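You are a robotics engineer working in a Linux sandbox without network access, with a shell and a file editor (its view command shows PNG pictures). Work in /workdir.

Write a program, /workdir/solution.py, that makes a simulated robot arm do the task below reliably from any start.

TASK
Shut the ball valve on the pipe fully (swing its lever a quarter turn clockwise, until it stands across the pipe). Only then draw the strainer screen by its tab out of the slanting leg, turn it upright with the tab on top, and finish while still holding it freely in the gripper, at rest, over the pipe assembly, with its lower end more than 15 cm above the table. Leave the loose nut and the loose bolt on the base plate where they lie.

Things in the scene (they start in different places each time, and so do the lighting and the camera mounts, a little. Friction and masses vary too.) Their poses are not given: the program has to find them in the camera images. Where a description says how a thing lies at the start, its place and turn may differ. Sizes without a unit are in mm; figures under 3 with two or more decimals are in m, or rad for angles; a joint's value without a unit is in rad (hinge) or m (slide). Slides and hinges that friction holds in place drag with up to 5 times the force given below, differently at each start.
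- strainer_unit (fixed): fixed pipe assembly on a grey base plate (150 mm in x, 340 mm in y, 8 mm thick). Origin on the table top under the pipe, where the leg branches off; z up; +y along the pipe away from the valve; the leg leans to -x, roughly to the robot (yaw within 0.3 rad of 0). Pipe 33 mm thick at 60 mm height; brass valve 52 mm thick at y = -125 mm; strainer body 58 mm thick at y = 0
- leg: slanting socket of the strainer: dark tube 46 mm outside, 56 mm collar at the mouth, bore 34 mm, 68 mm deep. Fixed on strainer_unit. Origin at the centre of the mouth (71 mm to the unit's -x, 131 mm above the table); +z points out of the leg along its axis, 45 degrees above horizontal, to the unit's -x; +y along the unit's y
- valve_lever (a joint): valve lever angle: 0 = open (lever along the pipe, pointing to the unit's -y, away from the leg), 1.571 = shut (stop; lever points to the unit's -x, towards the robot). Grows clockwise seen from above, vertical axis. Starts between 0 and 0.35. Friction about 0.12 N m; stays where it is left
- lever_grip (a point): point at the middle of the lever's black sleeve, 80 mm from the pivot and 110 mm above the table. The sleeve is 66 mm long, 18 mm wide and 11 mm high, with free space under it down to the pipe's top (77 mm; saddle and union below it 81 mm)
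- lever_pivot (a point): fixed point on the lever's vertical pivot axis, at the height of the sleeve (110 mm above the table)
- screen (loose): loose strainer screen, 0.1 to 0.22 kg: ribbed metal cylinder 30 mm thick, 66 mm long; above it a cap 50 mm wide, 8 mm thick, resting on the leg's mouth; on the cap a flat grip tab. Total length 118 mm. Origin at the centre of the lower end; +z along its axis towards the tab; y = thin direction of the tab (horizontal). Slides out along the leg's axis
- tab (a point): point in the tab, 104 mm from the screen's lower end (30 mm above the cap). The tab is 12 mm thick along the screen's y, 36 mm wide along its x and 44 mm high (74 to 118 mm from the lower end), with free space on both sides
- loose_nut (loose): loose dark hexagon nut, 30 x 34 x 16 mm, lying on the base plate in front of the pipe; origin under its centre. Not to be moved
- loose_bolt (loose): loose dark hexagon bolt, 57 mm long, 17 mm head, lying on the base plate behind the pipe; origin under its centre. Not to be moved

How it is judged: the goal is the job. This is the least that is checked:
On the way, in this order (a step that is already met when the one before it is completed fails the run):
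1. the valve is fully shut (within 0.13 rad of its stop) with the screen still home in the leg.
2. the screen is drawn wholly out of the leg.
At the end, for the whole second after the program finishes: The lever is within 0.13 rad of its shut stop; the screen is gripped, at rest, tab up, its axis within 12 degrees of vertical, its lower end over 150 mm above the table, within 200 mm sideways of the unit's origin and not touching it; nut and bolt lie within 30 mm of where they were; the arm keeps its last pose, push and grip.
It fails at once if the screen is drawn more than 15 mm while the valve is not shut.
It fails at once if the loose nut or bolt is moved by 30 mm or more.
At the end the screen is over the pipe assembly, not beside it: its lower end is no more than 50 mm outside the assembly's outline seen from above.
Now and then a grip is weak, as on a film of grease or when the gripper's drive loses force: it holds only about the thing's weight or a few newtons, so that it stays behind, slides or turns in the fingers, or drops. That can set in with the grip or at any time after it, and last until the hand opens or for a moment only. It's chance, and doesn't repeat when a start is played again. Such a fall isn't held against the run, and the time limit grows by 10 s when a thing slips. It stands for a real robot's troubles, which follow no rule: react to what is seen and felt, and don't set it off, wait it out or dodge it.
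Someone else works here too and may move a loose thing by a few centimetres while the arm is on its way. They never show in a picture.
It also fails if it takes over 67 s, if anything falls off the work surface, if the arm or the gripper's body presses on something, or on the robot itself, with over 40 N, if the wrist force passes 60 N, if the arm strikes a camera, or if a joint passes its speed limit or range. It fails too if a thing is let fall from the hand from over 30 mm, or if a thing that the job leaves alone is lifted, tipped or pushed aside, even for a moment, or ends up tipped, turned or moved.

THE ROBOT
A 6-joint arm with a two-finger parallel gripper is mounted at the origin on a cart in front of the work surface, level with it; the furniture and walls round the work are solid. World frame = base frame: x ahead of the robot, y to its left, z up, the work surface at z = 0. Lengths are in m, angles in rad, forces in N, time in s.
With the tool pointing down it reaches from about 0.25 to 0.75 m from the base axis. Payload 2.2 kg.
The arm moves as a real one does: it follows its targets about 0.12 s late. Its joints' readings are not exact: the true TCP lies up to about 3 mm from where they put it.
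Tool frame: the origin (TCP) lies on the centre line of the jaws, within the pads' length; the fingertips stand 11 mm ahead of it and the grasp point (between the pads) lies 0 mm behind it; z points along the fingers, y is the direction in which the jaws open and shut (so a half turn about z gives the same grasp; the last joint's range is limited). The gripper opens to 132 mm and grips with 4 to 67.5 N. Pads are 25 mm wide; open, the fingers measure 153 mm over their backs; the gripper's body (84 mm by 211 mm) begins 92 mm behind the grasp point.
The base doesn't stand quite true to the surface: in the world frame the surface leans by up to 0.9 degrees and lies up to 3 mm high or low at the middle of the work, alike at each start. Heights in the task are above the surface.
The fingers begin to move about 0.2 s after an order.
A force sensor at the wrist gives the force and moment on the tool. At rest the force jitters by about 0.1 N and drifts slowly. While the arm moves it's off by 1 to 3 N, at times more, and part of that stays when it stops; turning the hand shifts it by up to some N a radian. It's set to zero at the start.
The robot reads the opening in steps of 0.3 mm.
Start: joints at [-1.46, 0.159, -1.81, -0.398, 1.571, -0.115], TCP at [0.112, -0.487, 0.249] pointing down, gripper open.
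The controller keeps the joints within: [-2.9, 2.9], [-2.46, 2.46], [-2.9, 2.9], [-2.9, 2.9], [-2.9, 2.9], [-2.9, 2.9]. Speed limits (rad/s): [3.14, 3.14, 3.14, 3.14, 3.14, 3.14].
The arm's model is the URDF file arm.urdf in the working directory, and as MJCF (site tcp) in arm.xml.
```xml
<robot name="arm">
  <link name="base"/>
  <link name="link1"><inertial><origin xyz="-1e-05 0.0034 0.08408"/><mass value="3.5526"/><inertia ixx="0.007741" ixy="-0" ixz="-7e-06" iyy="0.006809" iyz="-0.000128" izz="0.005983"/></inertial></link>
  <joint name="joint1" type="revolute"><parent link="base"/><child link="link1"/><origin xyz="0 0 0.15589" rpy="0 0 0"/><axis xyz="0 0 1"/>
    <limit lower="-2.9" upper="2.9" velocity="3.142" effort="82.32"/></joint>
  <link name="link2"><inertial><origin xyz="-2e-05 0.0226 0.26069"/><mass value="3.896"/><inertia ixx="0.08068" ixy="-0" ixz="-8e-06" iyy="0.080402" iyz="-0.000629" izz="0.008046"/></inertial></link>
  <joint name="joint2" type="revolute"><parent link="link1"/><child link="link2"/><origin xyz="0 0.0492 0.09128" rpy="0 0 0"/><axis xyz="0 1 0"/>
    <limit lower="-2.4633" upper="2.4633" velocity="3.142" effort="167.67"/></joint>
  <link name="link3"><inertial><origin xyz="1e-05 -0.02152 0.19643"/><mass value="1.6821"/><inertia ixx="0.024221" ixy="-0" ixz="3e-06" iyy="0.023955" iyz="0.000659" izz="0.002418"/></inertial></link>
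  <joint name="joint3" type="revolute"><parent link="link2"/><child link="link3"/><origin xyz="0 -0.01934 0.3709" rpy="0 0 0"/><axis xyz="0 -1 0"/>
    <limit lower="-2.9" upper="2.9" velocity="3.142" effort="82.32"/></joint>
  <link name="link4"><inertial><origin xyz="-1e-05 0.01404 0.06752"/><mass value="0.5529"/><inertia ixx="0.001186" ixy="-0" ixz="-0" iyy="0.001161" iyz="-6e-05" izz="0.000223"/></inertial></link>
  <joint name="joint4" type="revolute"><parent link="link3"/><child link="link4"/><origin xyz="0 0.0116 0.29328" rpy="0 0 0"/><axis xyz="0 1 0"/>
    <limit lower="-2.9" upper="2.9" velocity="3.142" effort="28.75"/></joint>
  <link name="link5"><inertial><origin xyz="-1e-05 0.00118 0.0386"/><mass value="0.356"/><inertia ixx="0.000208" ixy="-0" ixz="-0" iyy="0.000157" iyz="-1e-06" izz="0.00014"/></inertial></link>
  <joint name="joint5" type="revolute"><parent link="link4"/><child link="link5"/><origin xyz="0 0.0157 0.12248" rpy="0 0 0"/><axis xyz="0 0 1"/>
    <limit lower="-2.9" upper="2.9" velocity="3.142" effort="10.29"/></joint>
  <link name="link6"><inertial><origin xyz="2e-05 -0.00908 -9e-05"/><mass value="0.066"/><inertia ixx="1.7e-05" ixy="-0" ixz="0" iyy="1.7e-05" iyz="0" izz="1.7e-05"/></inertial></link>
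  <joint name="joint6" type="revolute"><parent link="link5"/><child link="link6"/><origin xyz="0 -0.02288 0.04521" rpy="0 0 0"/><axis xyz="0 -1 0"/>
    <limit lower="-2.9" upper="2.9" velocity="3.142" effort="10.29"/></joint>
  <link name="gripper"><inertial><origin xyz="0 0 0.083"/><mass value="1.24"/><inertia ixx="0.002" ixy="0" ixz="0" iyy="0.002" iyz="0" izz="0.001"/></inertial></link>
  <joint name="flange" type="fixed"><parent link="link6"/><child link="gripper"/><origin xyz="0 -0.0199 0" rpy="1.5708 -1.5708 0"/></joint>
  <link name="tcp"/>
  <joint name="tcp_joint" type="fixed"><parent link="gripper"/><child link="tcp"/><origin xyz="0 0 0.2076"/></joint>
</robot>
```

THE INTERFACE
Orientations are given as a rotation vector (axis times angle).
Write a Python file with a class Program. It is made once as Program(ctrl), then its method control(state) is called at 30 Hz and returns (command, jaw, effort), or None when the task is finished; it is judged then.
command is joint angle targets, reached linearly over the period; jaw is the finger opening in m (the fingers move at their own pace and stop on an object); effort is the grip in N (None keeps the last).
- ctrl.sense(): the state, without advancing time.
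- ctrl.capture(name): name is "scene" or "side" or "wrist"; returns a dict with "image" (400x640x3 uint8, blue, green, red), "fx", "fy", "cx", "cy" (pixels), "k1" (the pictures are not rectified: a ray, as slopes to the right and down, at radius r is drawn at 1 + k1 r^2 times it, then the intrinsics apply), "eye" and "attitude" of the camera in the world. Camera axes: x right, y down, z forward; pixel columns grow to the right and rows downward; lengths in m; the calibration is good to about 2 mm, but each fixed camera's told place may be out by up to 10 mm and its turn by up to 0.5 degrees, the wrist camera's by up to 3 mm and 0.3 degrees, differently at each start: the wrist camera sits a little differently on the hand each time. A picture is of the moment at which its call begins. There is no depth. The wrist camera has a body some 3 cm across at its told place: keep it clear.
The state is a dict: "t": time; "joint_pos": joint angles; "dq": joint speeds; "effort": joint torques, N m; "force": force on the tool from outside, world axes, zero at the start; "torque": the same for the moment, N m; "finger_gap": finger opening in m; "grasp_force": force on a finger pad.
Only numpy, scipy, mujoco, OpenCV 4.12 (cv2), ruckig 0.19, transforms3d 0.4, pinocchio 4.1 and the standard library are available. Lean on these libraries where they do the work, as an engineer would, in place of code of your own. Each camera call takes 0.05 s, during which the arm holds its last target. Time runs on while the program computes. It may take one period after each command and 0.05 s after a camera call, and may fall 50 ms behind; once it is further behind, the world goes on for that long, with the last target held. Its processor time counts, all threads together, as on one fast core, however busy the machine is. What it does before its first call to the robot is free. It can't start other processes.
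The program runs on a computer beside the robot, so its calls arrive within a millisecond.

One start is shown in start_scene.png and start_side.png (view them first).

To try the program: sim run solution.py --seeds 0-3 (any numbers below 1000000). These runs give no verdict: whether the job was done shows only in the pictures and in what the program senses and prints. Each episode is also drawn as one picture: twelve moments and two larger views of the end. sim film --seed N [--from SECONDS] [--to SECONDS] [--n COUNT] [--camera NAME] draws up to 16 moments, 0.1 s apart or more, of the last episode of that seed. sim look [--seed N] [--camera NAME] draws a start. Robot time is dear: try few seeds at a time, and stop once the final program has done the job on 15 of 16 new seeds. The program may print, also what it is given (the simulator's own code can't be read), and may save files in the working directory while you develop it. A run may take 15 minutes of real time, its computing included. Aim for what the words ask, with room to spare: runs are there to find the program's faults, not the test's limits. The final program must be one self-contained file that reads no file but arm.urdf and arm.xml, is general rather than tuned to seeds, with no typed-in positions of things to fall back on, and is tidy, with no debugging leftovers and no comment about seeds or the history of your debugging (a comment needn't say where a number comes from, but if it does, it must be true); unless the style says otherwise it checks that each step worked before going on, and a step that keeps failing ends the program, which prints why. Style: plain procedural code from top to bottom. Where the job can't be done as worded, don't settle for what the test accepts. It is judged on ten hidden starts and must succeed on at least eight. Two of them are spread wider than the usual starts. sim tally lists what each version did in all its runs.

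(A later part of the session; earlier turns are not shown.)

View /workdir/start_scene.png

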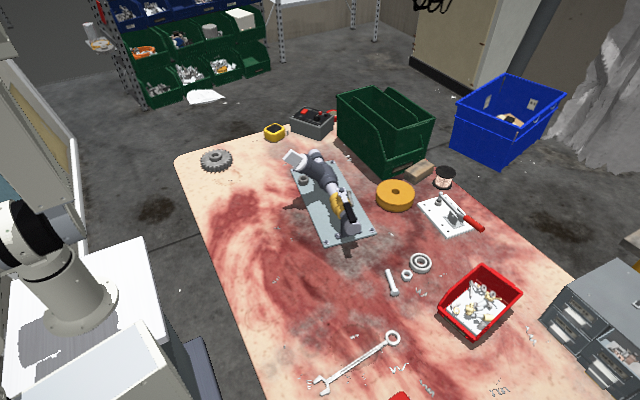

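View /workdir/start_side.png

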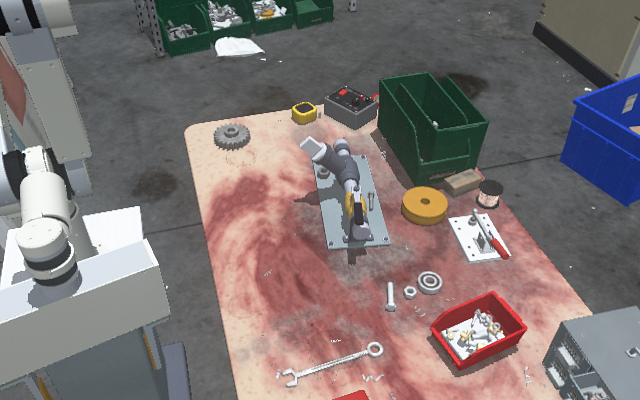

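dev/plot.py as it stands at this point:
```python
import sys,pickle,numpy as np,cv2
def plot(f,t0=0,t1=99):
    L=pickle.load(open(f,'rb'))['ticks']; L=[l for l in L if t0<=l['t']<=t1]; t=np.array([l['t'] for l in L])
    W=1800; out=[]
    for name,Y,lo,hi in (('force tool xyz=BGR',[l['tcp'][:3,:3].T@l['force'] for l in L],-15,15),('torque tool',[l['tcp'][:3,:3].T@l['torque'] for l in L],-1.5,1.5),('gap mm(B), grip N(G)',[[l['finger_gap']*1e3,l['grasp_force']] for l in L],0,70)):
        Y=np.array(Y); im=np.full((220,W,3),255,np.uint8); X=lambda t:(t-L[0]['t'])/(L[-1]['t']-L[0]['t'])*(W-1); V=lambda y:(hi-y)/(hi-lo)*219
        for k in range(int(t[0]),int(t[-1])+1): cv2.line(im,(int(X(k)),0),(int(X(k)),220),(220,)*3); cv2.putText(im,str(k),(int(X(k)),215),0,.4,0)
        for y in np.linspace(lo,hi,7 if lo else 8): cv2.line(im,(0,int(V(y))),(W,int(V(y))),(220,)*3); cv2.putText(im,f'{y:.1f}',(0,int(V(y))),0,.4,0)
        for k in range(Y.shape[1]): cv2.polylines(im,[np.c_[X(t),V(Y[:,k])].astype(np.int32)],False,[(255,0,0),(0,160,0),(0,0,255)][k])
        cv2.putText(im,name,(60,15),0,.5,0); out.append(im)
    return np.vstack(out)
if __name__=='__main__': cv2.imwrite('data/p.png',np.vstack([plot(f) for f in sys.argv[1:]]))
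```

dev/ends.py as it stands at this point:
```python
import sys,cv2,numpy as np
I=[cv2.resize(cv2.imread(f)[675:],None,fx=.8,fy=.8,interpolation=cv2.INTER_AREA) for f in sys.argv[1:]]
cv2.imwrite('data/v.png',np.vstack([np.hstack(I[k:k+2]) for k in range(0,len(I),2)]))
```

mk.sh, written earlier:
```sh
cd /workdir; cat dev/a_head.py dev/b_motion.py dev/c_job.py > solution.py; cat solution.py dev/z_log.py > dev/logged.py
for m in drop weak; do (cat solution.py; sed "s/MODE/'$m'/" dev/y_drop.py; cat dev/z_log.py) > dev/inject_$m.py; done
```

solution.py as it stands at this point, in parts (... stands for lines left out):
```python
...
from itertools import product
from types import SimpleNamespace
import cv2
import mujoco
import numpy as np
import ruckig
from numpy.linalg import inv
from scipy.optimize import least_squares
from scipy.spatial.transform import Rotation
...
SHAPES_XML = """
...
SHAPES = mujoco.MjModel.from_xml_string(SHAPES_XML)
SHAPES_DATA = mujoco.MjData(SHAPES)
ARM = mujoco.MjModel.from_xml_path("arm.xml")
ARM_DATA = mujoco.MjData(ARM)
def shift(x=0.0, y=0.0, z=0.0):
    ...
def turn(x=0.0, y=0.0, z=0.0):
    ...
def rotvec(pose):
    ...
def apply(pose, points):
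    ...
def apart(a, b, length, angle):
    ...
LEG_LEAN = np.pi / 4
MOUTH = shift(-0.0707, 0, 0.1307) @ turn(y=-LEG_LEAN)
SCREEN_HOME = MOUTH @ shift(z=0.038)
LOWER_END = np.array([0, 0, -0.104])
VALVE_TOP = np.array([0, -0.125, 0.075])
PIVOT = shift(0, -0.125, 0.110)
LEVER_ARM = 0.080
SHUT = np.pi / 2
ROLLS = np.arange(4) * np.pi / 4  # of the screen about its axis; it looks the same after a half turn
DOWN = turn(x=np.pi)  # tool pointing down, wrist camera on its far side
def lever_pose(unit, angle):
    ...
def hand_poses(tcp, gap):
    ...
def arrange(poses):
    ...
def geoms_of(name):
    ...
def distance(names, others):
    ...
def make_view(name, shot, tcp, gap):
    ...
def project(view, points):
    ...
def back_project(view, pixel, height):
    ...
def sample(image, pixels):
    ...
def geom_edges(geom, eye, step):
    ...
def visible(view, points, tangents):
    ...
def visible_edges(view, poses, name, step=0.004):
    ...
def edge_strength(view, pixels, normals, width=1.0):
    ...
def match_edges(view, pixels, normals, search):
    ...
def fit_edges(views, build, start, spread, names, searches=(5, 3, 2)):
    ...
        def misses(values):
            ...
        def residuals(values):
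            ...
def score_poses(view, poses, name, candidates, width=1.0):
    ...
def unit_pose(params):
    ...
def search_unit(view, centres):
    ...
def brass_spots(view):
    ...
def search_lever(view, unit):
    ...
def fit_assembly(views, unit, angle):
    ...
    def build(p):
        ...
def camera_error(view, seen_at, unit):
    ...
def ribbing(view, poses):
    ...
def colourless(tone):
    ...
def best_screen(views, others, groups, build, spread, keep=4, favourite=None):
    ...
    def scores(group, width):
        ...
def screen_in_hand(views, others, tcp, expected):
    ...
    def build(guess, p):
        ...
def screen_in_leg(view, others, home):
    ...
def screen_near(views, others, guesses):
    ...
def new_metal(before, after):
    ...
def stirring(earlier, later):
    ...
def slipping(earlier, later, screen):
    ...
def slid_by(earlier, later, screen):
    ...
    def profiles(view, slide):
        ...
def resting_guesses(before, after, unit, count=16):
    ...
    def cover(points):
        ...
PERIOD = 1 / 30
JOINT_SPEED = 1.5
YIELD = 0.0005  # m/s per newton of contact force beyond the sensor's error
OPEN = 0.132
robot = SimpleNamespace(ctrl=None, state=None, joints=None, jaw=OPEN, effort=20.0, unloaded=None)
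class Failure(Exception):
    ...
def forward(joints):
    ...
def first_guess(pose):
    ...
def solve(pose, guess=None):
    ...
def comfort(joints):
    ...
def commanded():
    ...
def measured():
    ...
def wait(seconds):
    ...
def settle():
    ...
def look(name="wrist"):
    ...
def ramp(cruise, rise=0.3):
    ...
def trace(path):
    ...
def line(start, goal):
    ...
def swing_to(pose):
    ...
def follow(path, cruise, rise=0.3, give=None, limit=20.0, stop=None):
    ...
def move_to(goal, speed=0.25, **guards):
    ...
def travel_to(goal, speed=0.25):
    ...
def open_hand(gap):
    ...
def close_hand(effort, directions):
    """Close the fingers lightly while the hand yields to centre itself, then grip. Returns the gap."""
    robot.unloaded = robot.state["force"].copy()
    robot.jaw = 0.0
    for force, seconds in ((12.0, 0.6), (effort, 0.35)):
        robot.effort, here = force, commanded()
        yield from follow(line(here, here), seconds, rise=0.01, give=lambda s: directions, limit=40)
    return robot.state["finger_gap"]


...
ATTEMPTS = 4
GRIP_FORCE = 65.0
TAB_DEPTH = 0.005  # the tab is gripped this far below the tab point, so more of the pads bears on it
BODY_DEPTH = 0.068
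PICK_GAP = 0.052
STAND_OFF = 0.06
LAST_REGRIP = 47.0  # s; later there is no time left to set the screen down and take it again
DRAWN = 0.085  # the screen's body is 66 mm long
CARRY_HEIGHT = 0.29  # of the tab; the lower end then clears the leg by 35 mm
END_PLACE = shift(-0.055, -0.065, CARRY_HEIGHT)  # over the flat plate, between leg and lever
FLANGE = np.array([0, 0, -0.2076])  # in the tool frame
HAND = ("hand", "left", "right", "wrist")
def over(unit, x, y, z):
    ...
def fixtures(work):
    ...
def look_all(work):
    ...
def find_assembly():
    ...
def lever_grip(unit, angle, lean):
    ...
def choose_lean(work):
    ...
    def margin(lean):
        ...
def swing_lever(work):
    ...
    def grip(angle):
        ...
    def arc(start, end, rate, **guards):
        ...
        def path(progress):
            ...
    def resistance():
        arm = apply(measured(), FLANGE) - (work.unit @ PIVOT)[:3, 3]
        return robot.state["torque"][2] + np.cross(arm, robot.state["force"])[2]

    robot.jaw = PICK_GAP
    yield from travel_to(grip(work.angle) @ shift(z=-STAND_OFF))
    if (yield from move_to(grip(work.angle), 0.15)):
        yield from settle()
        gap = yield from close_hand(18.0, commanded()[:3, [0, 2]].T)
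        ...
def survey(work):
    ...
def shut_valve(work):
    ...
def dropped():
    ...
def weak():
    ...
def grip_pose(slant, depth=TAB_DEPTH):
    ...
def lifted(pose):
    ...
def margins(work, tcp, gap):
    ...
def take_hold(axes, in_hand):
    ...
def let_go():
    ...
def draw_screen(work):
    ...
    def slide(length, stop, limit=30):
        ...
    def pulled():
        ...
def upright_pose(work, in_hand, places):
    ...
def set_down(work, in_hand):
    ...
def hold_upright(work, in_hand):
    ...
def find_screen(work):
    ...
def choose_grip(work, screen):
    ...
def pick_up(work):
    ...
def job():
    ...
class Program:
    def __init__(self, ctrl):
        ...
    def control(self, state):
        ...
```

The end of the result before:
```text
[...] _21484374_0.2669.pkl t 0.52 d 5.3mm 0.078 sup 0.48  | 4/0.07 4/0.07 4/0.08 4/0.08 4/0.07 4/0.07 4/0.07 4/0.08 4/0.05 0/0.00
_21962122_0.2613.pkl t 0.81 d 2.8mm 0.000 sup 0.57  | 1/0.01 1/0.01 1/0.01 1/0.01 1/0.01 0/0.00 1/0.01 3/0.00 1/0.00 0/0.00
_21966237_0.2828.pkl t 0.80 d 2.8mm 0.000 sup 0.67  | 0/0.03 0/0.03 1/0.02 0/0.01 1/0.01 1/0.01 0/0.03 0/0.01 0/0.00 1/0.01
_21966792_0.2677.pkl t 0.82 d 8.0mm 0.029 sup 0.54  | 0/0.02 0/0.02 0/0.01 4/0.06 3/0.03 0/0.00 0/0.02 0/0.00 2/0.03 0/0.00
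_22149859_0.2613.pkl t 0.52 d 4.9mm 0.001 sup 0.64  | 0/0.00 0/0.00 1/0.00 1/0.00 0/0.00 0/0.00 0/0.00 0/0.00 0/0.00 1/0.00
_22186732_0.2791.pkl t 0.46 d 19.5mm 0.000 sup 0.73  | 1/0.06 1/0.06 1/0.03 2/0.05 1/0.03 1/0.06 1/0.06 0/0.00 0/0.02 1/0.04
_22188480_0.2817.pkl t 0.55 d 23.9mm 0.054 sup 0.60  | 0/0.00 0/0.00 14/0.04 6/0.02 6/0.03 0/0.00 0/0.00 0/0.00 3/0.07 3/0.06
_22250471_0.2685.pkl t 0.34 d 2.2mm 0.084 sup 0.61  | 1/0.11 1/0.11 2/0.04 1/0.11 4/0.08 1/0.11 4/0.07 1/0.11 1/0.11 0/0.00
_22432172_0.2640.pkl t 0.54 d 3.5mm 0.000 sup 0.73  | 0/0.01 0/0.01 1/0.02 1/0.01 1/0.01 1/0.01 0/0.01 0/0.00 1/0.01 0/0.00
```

```bash
cd /workdir; cat > dev/y_stay.py <<'E'


_inj = SimpleNamespace(on=None)
_th = take_hold
def take_hold(axes, in_hand):
    r = yield from _th(axes, in_hand)
    if _inj.on is None: _inj.on = True
    return r
_weak = weak
def weak(): return False if _inj.on else _weak()
_Plain = Program
class Program(_Plain):
    def control(self, state):
        r = super().control(state)
        if r is not None and _inj.on:
            if r[1] > 0.03: _inj.on = False
            else: return r[0], 0.0128, r[2]
        return r
E
cat solution.py dev/y_stay.py dev/z_log.py > dev/inject_stay.py; sim run dev/logged.py --seeds 2001; sim run dev/inject_stay.py --seeds 23; sim run dev/inject_weak.py --seeds 24;  sim run dev/inject_drop.py --seeds 25
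```

```text
seed 2001: ran (26.44 s, 2.33 s of it while the program computed)
  peaks (forces smoothed over 0.04 s; joint_speed as a share of its limit): {'wrist_N': 16.43, 'joint_speed': 0.48}
  printed:
    Valve shut: lever seen at 1.576 rad.
    slid 19.225 0.0 64.91858839988708
    slid 20.375 0.0 64.90294933319092
    inhand 24.1917 [ 0.0002  0.0024 -0.0019] [ 0.      0.0455 -0.    ] 0.5651041666666666 64.90269541740417
    Done: screen held 3.1 degrees from upright, its lower end 184 mm above the table.
    data/run_22594426_0.2640.pkl
seed 2001 drawn, picture: /workdir/pics/film_61_2001.png
1 run
seed 23: ran (32.72 s, 2.42 s of it while the program computed)
  peaks (forces smoothed over 0.04 s; joint_speed as a share of its limit): {'wrist_N': 16.55, 'joint_speed': 0.48}
  printed:
    Valve shut: lever seen at 1.574 rad.
    slid 19.8667 0.018 0.0
    The grip on the tab did not hold: letting go and trying again.
    slid 25.75 0.0 64.99789237976074
    slid 26.9 0.0 64.99741673469543
    inhand 30.55 [-0.0024 -0.     -0.0023] [-0.  0. -0.] 0.7626262626262627 64.99776363372803
    Done: screen held 0.7 degrees from upright, its lower end 184 mm above the table.
    data/run_22634700_0.2748.pkl
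seed 23 drawn, picture: /workdir/pics/film_62_23.png
1 run
seed 24: ran (43.59 s, 3.74 s of it while the program computed)
  peaks (forces smoothed over 0.04 s; joint_speed as a share of its limit): {'wrist_N': 33.18, 'joint_speed': 0.48}
  printed:
    Valve shut: lever seen at 1.578 rad.
    slid 19.5 0.0 64.87009048461914
    slid 20.7833 0.0 64.87601637840271
    INJECT weak 0.1290156361944561
    inhand 24.2333 [-0.0008  0.0027  0.0001] [ 0. -0. -0.] 0.7209876543209877 3.9997460693120956
    The grip is weak, or has slid to the tab's edge.
    inhand 26.9167 [ 0.0012 -0.0003  0.0012] [-0.  0.  0.] 0.6842105263157895 3.999892473220825
    Setting the screen down to grip it afresh.
    inhand 41.4583 [0.0002 0.0026 0.0004] [-0.  0. -0.] 0.6967418546365914 64.99793529510498
    Done: screen held 0.4 degrees from upright, its lower end 186 mm above the table.
    data/run_22686503_0.2936.pkl
seed 24 drawn, picture: /workdir/pics/film_63_24.png
1 run
seed 25: ran (42.38 s, 3.69 s of it while the program computed)
  peaks (forces smoothed over 0.04 s; joint_speed as a share of its limit): {'wrist_N': 14.56, 'joint_speed': 0.48}
  printed:
    Valve shut: lever seen at 1.574 rad.
    slid 19.025 0.0 64.89793181419373
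    slid 20.2083 0.0 64.86784815788269
    INJECT drop 0.25618440167878376
    The screen fell out of the hand.
    inhand 40.4333 [ 0.0008  0.0024 -0.0001] [0. 0. 0.] 0.48255813953488375 64.99756336212158
    Done: screen held 0.3 degrees from upright, its lower end 186 mm above the table.
    data/run_22744314_0.2635.pkl
seed 25 drawn, picture: /workdir/pics/film_64_25.png
1 run
```

```bash
cd /workdir; python3 dev/plot.py data/run_22686503*; python3 - <<'E'
import pickle,glob,numpy as np
np.set_printoptions(precision=4,suppress=True,linewidth=170)
L=pickle.load(open(glob.glob('/workdir/data/run_22686503*')[0],'rb'))['ticks']
k=int(np.argmax([np.linalg.norm(l['force']) for l in L]))
for l in L[k-24:k+14:2]: print(l['t'],l['force'],(l['tcp']-l['cmd'])[:3,3],l['cmd'][2,3].round(4),l['finger_gap'])
E
```

View /workdir/data/p.png

```text
6.9083 [ 2.0342 -0.1306  0.0765] [ 0.0023 -0.0009  0.0163] 0.1095 0.052115999999999996
6.975 [ 0.6378 -0.2841  0.1307] [ 0.002  -0.0008  0.0114] 0.1067 0.052115999999999996
7.0417 [ 0.7355  0.7375 -0.2359] [ 0.0016 -0.0007  0.0065] 0.1057 0.052115999999999996
7.1083 [1.0466 0.1688 0.3463] [ 0.0011 -0.0006  0.0028] 0.1056 0.052115999999999996
7.175 [ 1.434  -0.8473 -0.647 ] [ 0.0008 -0.0005  0.001 ] 0.1056 0.052115999999999996
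7.2417 [ 1.1343 -0.3272 -0.1615] [ 0.0007 -0.0005  0.0006] 0.1056 0.052115999999999996
7.3083 [ 1.1515 -0.4301 -0.1005] [ 0.0007 -0.0005  0.0006] 0.1056 0.052115999999999996
7.375 [ 1.1419 -0.4036 -0.0214] [ 0.0006 -0.0003  0.0005] 0.1056 0.052115999999999996
7.4417 [ 1.0905 -0.226  -0.0169] [ 0.0004 -0.0003  0.0003] 0.1056 0.052115999999999996
7.5083 [ 1.1315 -0.364  -0.1349] [ 0.0003 -0.0002  0.0003] 0.1056 0.052115999999999996
7.575 [ 0.958  -0.5061  0.1274] [ 0.0002 -0.0002  0.0002] 0.1056 0.048762
7.6417 [ 1.0156 -0.3786 -0.0295] [ 0.0002 -0.0002  0.0001] 0.1056 0.034572
7.7083 [-27.8546   0.1292  21.1215] [-0.0008 -0.0003 -0.0006] 0.1059 0.020381999999999997
7.775 [-23.5623  -0.3958  19.9801] [-0.0016 -0.0003 -0.0018] 0.1065 0.018834
7.8417 [-23.4888  -0.5037  22.2572] [-0.0016 -0.0003 -0.0025] 0.1071 0.018834
7.9083 [-22.9372  -0.6147  22.0224] [-0.0016 -0.0003 -0.0031] 0.1078 0.018834
7.975 [-19.8241  -1.6197  19.7254] [-0.002  -0.0003 -0.004 ] 0.1084 0.01806
8.0417 [-17.3913  -2.8366  20.1666] [-0.002  -0.0003 -0.0045] 0.109 0.01806
8.1083 [-11.1774  -4.2172  13.3186] [-0.0021 -0.0002 -0.0048] 0.1094 0.01806
```

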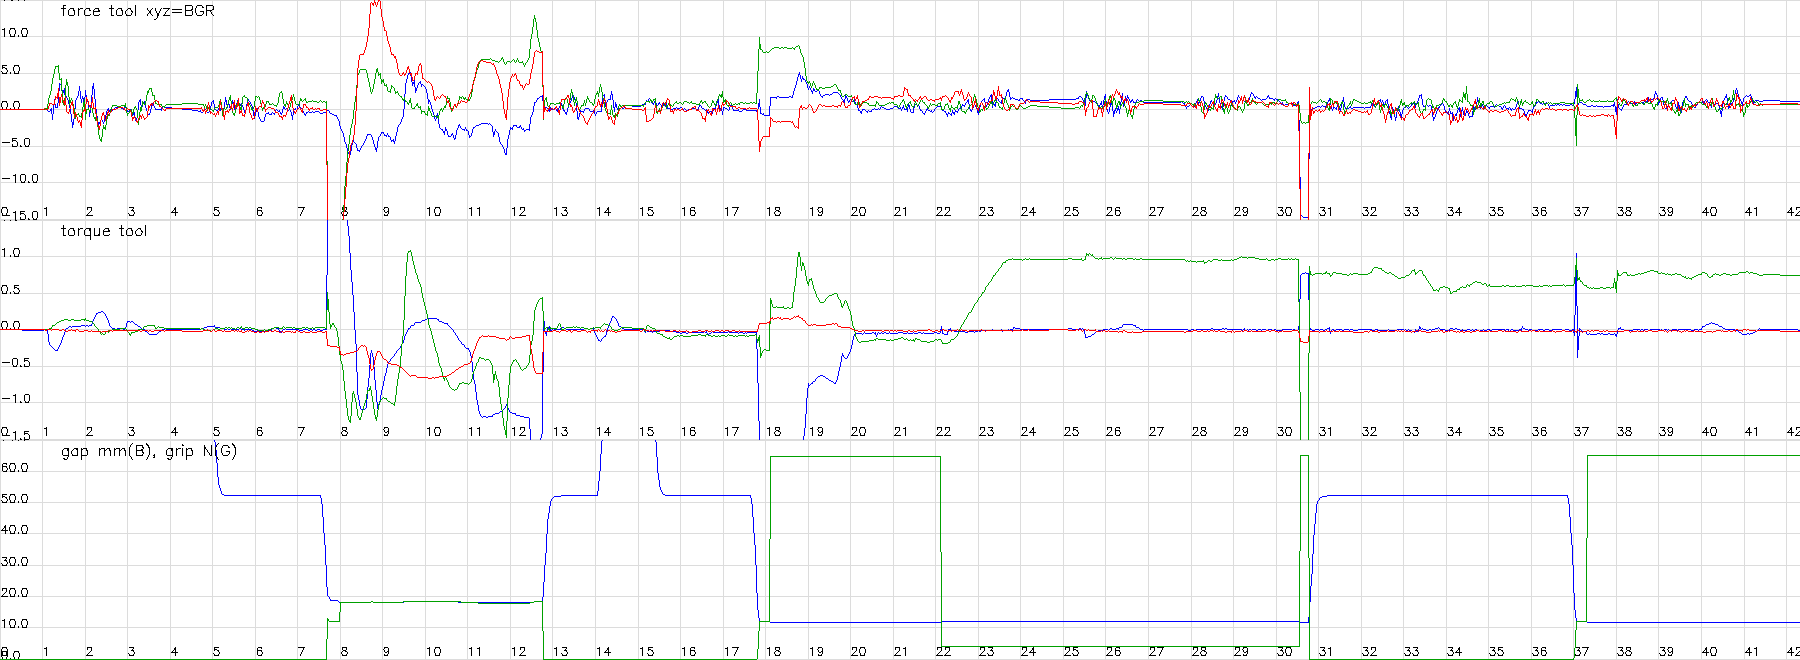

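```bash
cd /workdir; sed -i 's/close_hand(18.0, commanded()\[:3, \[0, 2\]\].T)/close_hand(18.0, np.eye(3))/' dev/c_job.py; sed -i 's/((12.0, 0.6), (effort, 0.35))/((8.0, 0.7), (effort, 0.35))/' dev/b_motion.py; sh dev/mk.sh; grep -n "close_hand(18\|(8.0, 0.7)" solution.py; sim run solution.py --seeds 3000-3007 | tee data/b1.txt | grep -v drawn; python3 dev/ends.py $(grep -o '/workdir/pics/.*png' data/b1.txt); sim tally | tail -1
```

View /workdir/data/v.png

```text
662:    for force, seconds in ((8.0, 0.7), (effort, 0.35)):
770:        gap = yield from close_hand(18.0, np.eye(3))
seed 3000: ran (27.18 s, 2.23 s of it while the program computed)
  peaks (forces smoothed over 0.04 s; joint_speed as a share of its limit): {'wrist_N': 14.37, 'joint_speed': 0.48}
  printed:
    Valve shut: lever seen at 1.575 rad.
    Done: screen held 0.2 degrees from upright, its lower end 184 mm above the table.
seed 3001: ran (26.87 s, 2.28 s of it while the program computed)
  peaks (forces smoothed over 0.04 s; joint_speed as a share of its limit): {'wrist_N': 21.67, 'joint_speed': 0.48}
  printed:
    Valve shut: lever seen at 1.576 rad.
    Done: screen held 0.8 degrees from upright, its lower end 184 mm above the table.
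seed 3002: ran (27.21 s, 2.42 s of it while the program computed)
  peaks (forces smoothed over 0.04 s; joint_speed as a share of its limit): {'wrist_N': 17.11, 'joint_speed': 0.48}
  printed:
    Valve shut: lever seen at 1.580 rad.
    Done: screen held 0.7 degrees from upright, its lower end 184 mm above the table.
seed 3003: ran (27.42 s, 2.27 s of it while the program computed)
  peaks (forces smoothed over 0.04 s; joint_speed as a share of its limit): {'wrist_N': 16.63, 'joint_speed': 0.48}
  printed:
    Valve shut: lever seen at 1.574 rad.
    Done: screen held 0.8 degrees from upright, its lower end 181 mm above the table.
seed 3004: ran (26.76 s, 2.38 s of it while the program computed)
  peaks (forces smoothed over 0.04 s; joint_speed as a share of its limit): {'wrist_N': 17.45, 'joint_speed': 0.48}
  printed:
    Valve shut: lever seen at 1.574 rad.
    Done: screen held 0.3 degrees from upright, its lower end 184 mm above the table.
seed 3005: ran (26.77 s, 2.45 s of it while the program computed)
  peaks (forces smoothed over 0.04 s; joint_speed as a share of its limit): {'wrist_N': 16.05, 'joint_speed': 0.48}
  printed:
    Valve shut: lever seen at 1.579 rad.
    Done: screen held 0.2 degrees from upright, its lower end 185 mm above the table.
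seed 3006: ran (26.3 s, 2.15 s of it while the program computed)
  peaks (forces smoothed over 0.04 s; joint_speed as a share of its limit): {'wrist_N': 16.22, 'joint_speed': 0.48}
  printed:
    Valve shut: lever seen at 1.579 rad.
    Done: screen held 0.7 degrees from upright, its lower end 185 mm above the table.
seed 3007: ran (30.94 s, 2.31 s of it while the program computed)
  peaks (forces smoothed over 0.04 s; joint_speed as a share of its limit): {'wrist_N': 19.74, 'joint_speed': 0.48}
  printed:
    Valve shut: lever seen at 1.576 rad.
    The grip on the tab did not hold: letting go and trying again.
    Done: screen held 0.5 degrees from upright, its lower end 186 mm above the table.
8 run
version 21, solution.py as it stands: 8 runs, on seeds 3000-3007; peak wrist force 22 N, highest fall 0 mm, largest shift of a thing to be left alone 0 mm
```

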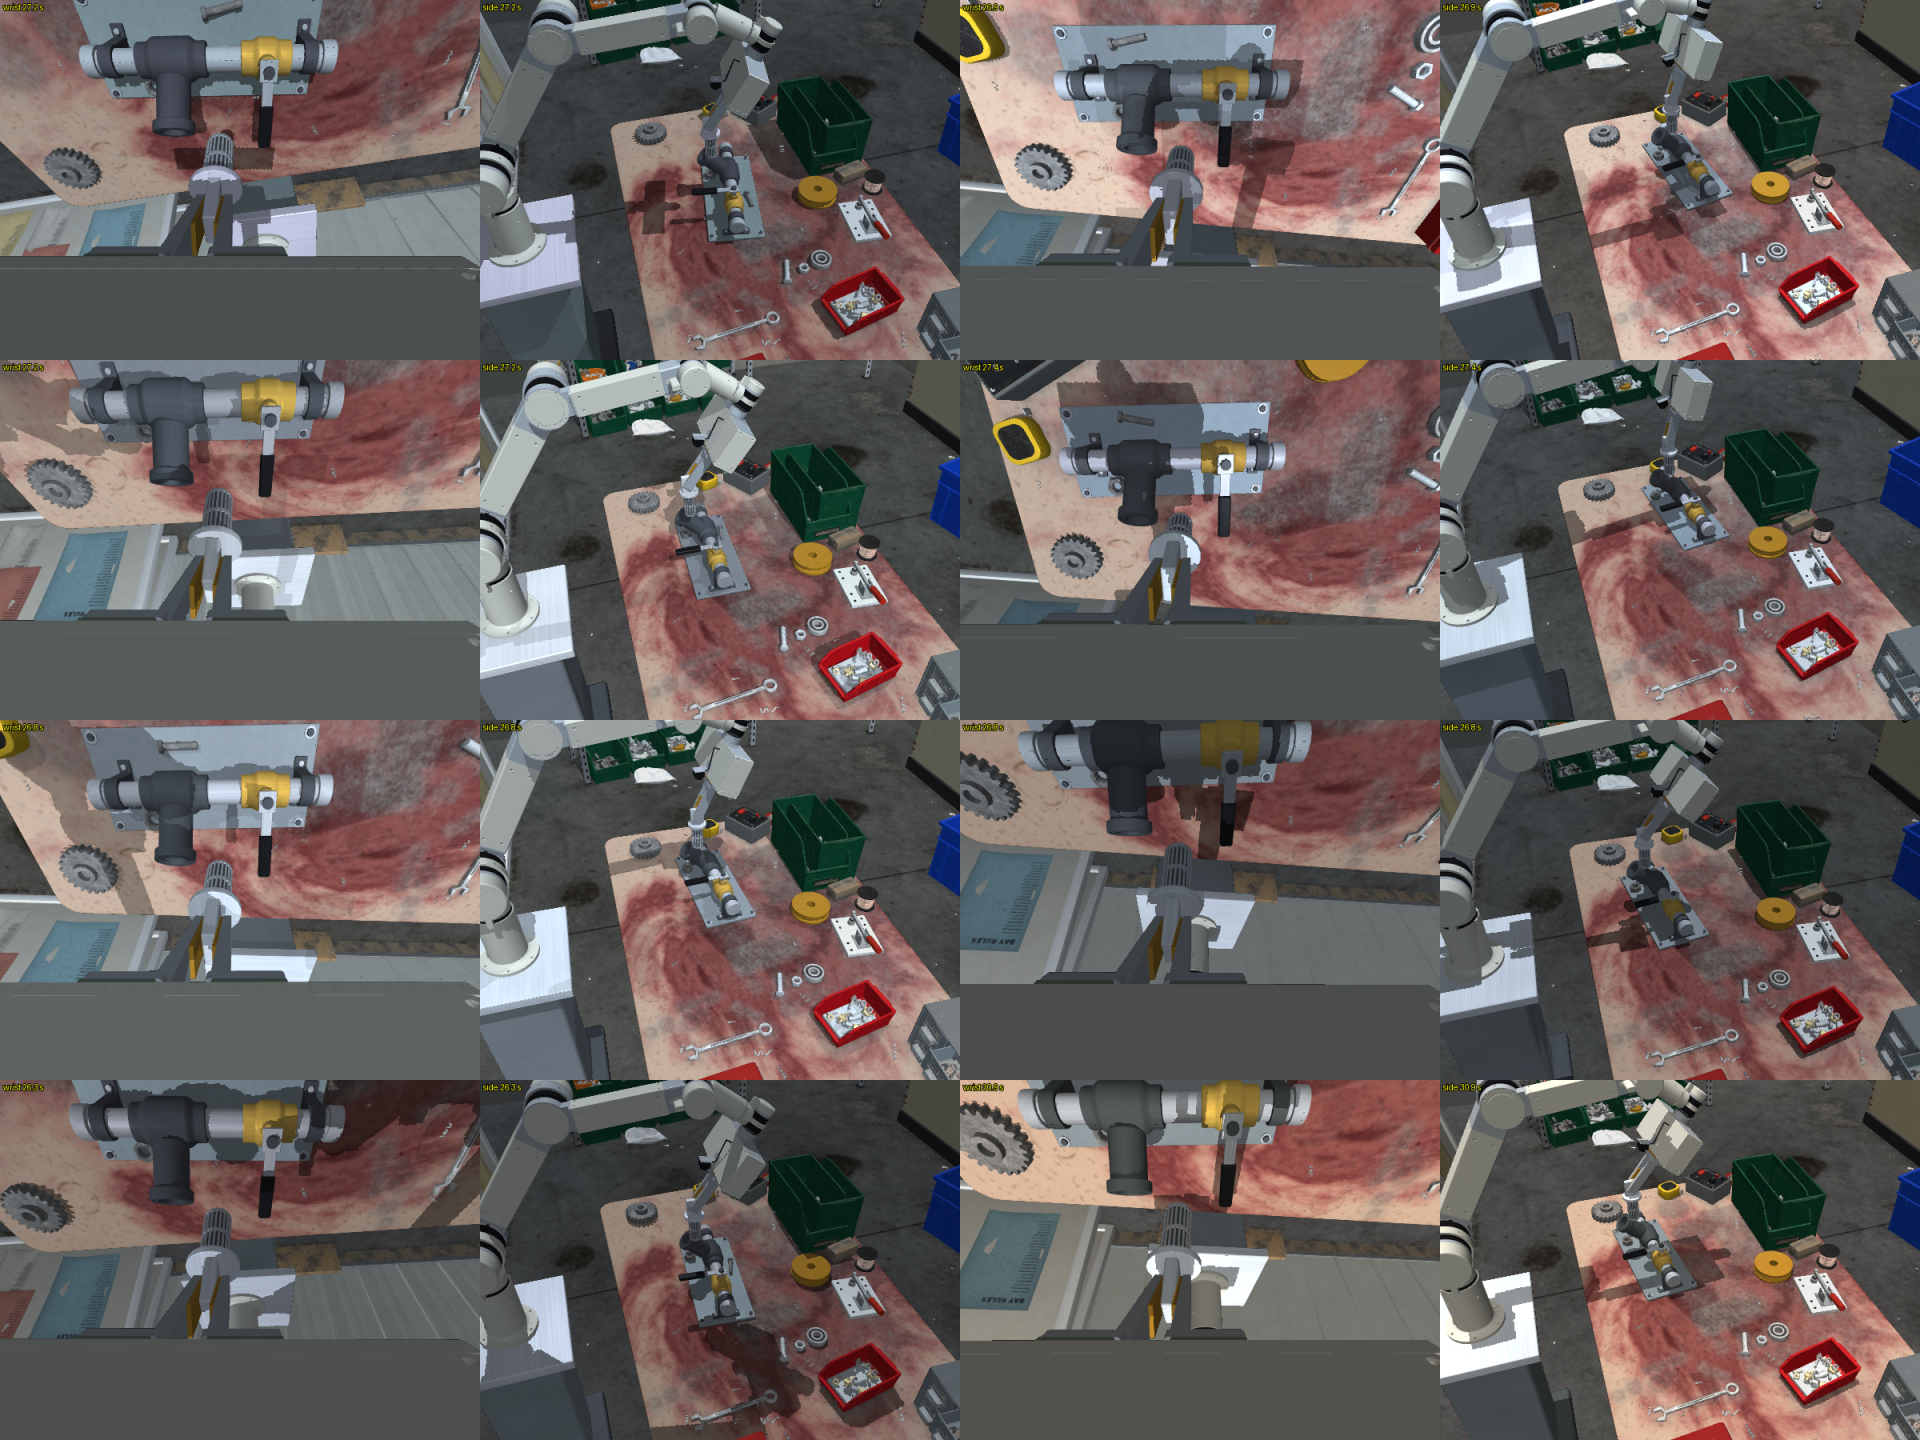

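```bash
cd /workdir; sim run solution.py --seeds 3008-3015 | tee data/b2.txt | grep -v drawn; python3 dev/ends.py $(grep -o '/workdir/pics/.*png' data/b2.txt); sim tally | tail -7; grep -n -i "dbg\|seed\|pickle\|open(" solution.py; wc -l solution.py; python3 - <<'E'
import ast,re
s=open('/workdir/solution.py').read()
for n in ast.parse(s).body:
    names=[n.name] if hasattr(n,'name') else [t.id for t in getattr(n,'targets',[]) if hasattr(t,'id')]
    for k in names:
        if len(re.findall(r'\b'+k+r'\b',s))<2: print('unused',k)
E
```

View /workdir/data/v.png

```text
seed 3008: ran (27.17 s, 2.32 s of it while the program computed)
  peaks (forces smoothed over 0.04 s; joint_speed as a share of its limit): {'wrist_N': 16.76, 'joint_speed': 0.48}
  printed:
    Valve shut: lever seen at 1.571 rad.
    Done: screen held 0.3 degrees from upright, its lower end 185 mm above the table.
seed 3009: ran (27.07 s, 2.19 s of it while the program computed)
  peaks (forces smoothed over 0.04 s; joint_speed as a share of its limit): {'wrist_N': 19.02, 'joint_speed': 0.48}
  printed:
    Valve shut: lever seen at 1.576 rad.
    Done: screen held 0.7 degrees from upright, its lower end 184 mm above the table.
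seed 3010: ran (26.43 s, 2.22 s of it while the program computed)
  peaks (forces smoothed over 0.04 s; joint_speed as a share of its limit): {'wrist_N': 14.62, 'joint_speed': 0.48}
  printed:
    Valve shut: lever seen at 1.574 rad.
    Done: screen held 0.4 degrees from upright, its lower end 183 mm above the table.
seed 3011: ran (27.32 s, 2.17 s of it while the program computed)
  peaks (forces smoothed over 0.04 s; joint_speed as a share of its limit): {'wrist_N': 15.77, 'joint_speed': 0.48}
  printed:
    Valve shut: lever seen at 1.578 rad.
    Done: screen held 0.6 degrees from upright, its lower end 188 mm above the table.
seed 3012: ran (26.82 s, 2.13 s of it while the program computed)
  peaks (forces smoothed over 0.04 s; joint_speed as a share of its limit): {'wrist_N': 16.92, 'joint_speed': 0.48}
  printed:
    Valve shut: lever seen at 1.574 rad.
    Done: screen held 0.7 degrees from upright, its lower end 186 mm above the table.
seed 3013: ran (26.75 s, 2.33 s of it while the program computed)
  peaks (forces smoothed over 0.04 s; joint_speed as a share of its limit): {'wrist_N': 16.94, 'joint_speed': 0.48}
  printed:
    Valve shut: lever seen at 1.573 rad.
    Done: screen held 0.6 degrees from upright, its lower end 186 mm above the table.
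seed 3014: ran (26.9 s, 2.35 s of it while the program computed)
  peaks (forces smoothed over 0.04 s; joint_speed as a share of its limit): {'wrist_N': 14.5, 'joint_speed': 0.48}
  printed:
    Valve shut: lever seen at 1.579 rad.
    Done: screen held 0.7 degrees from upright, its lower end 184 mm above the table.
seed 3015: ran (27.1 s, 2.32 s of it while the program computed)
  peaks (forces smoothed over 0.04 s; joint_speed as a share of its limit): {'wrist_N': 17.02, 'joint_speed': 0.48}
  printed:
    Valve shut: lever seen at 1.576 rad.
    Done: screen held 0.8 degrees from upright, its lower end 185 mm above the table.
8 run
version 15, solution.py: 8 runs, on seeds 2000-2007; peak wrist force 21 N, highest fall 2 mm, largest shift of a thing to be left alone 0 mm
version 16, dev/logged.py: 1 runs, on seeds 2001; peak wrist force 16 N, highest fall 3 mm, largest shift of a thing to be left alone 0 mm
version 17, dev/logged.py: 1 runs, on seeds 2001; peak wrist force 16 N, highest fall 0 mm, largest shift of a thing to be left alone 0 mm
version 18, dev/inject_stay.py: 1 runs, on seeds 23; peak wrist force 17 N, highest fall 0 mm, largest shift of a thing to be left alone 0 mm
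version 19, dev/inject_weak.py: 1 runs, on seeds 24; peak wrist force 33 N, highest fall 0 mm, largest shift of a thing to be left alone 0 mm
version 20, dev/inject_drop.py: 1 runs, on seeds 25; peak wrist force 15 N, highest fall 107 mm, largest shift of a thing to be left alone 0 mm
version 21, solution.py as it stands: 16 runs, on seeds 3000-3015; peak wrist force 22 N, highest fall 0 mm, largest shift of a thing to be left alone 0 mm
1092 solution.py
unused Program
```

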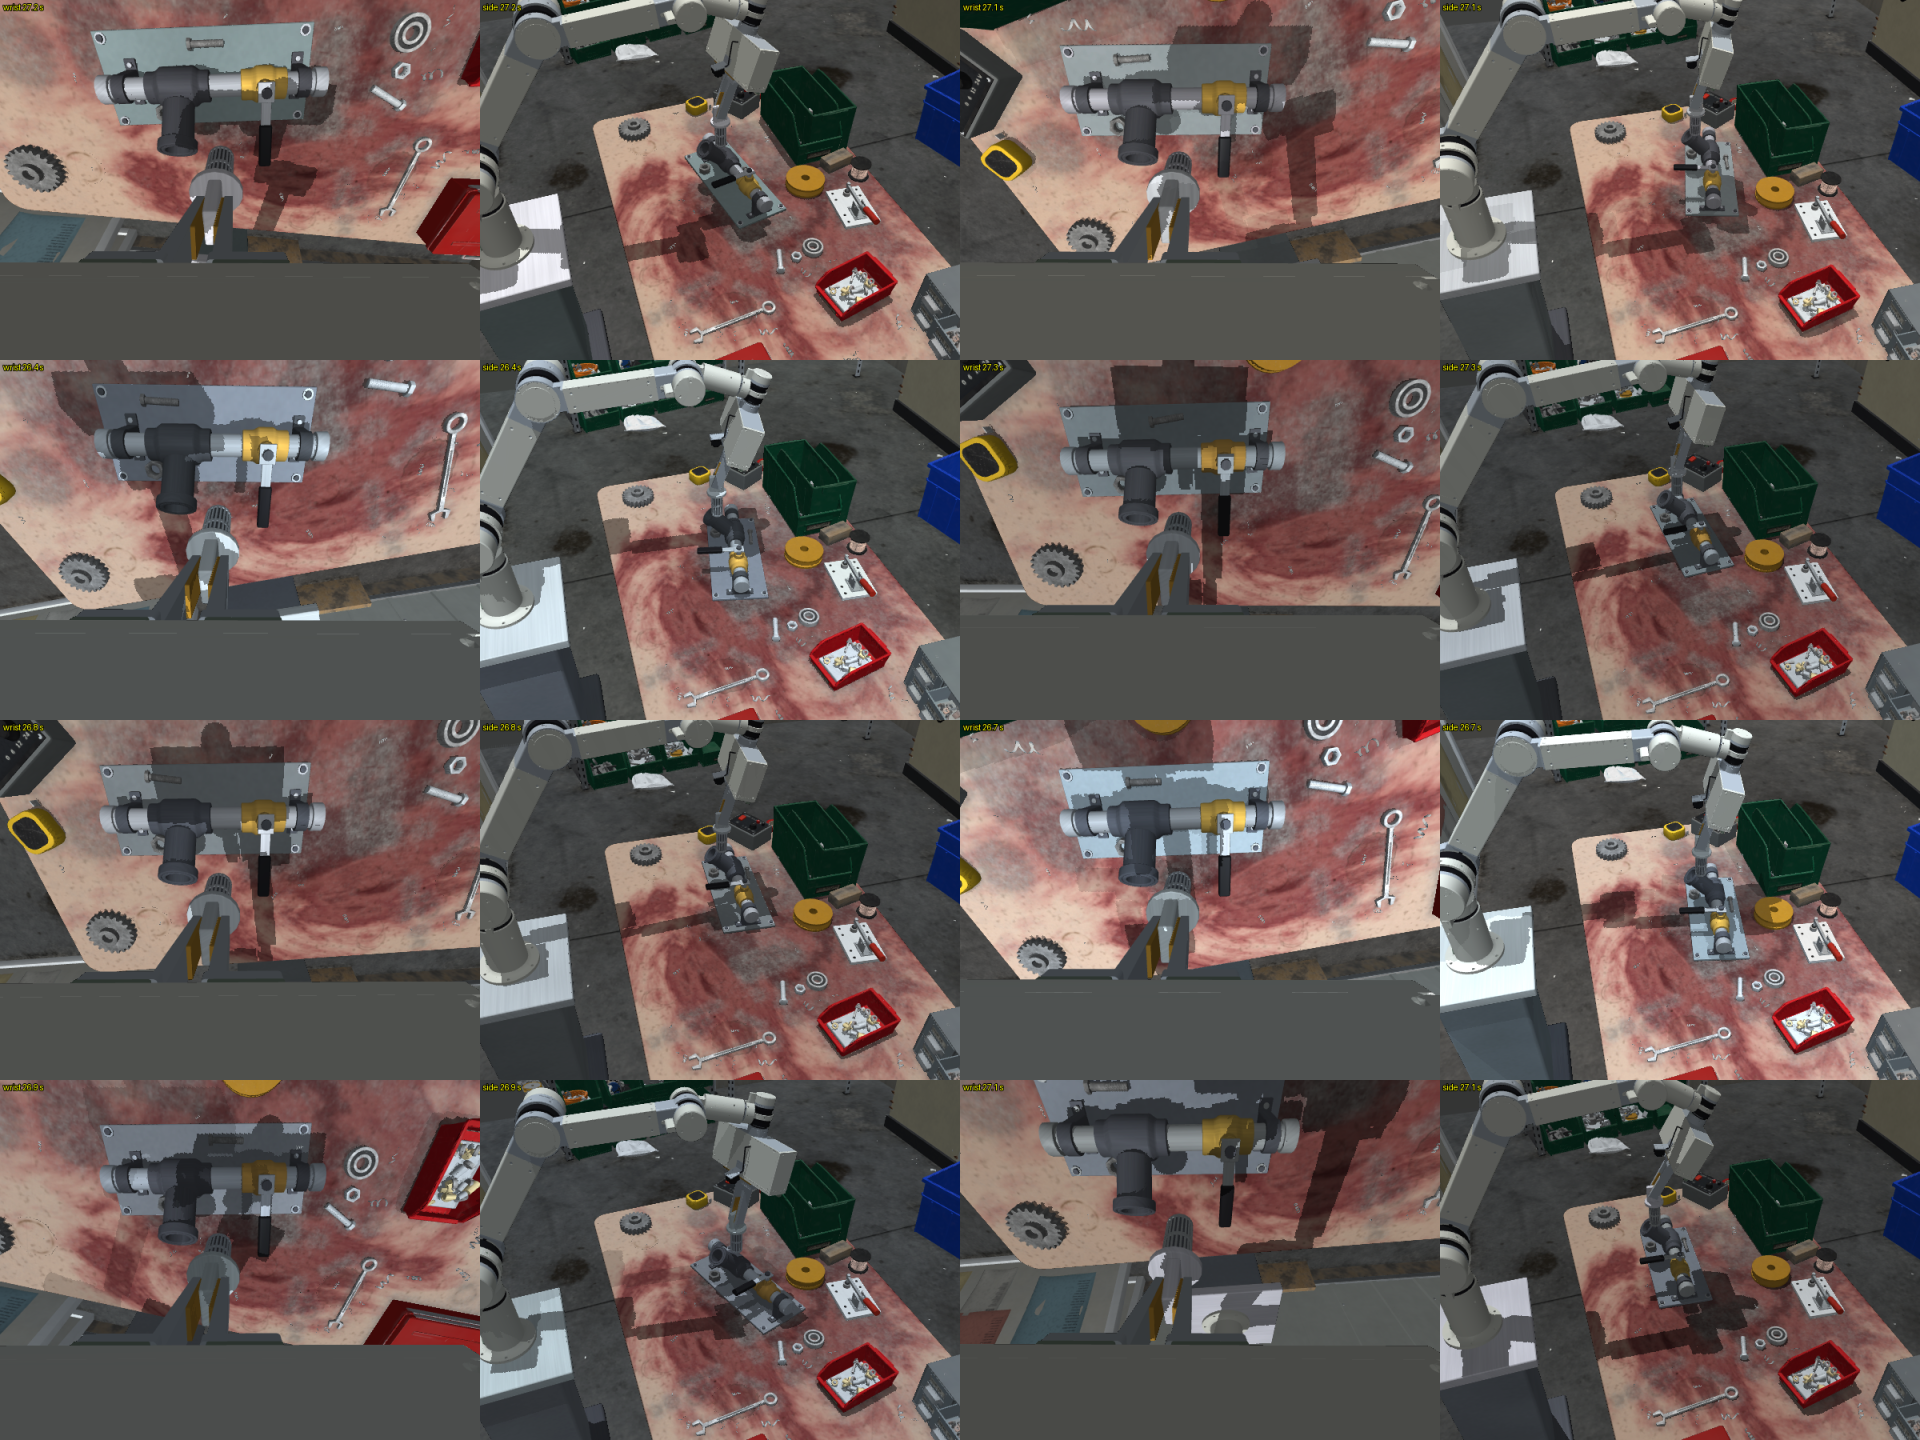

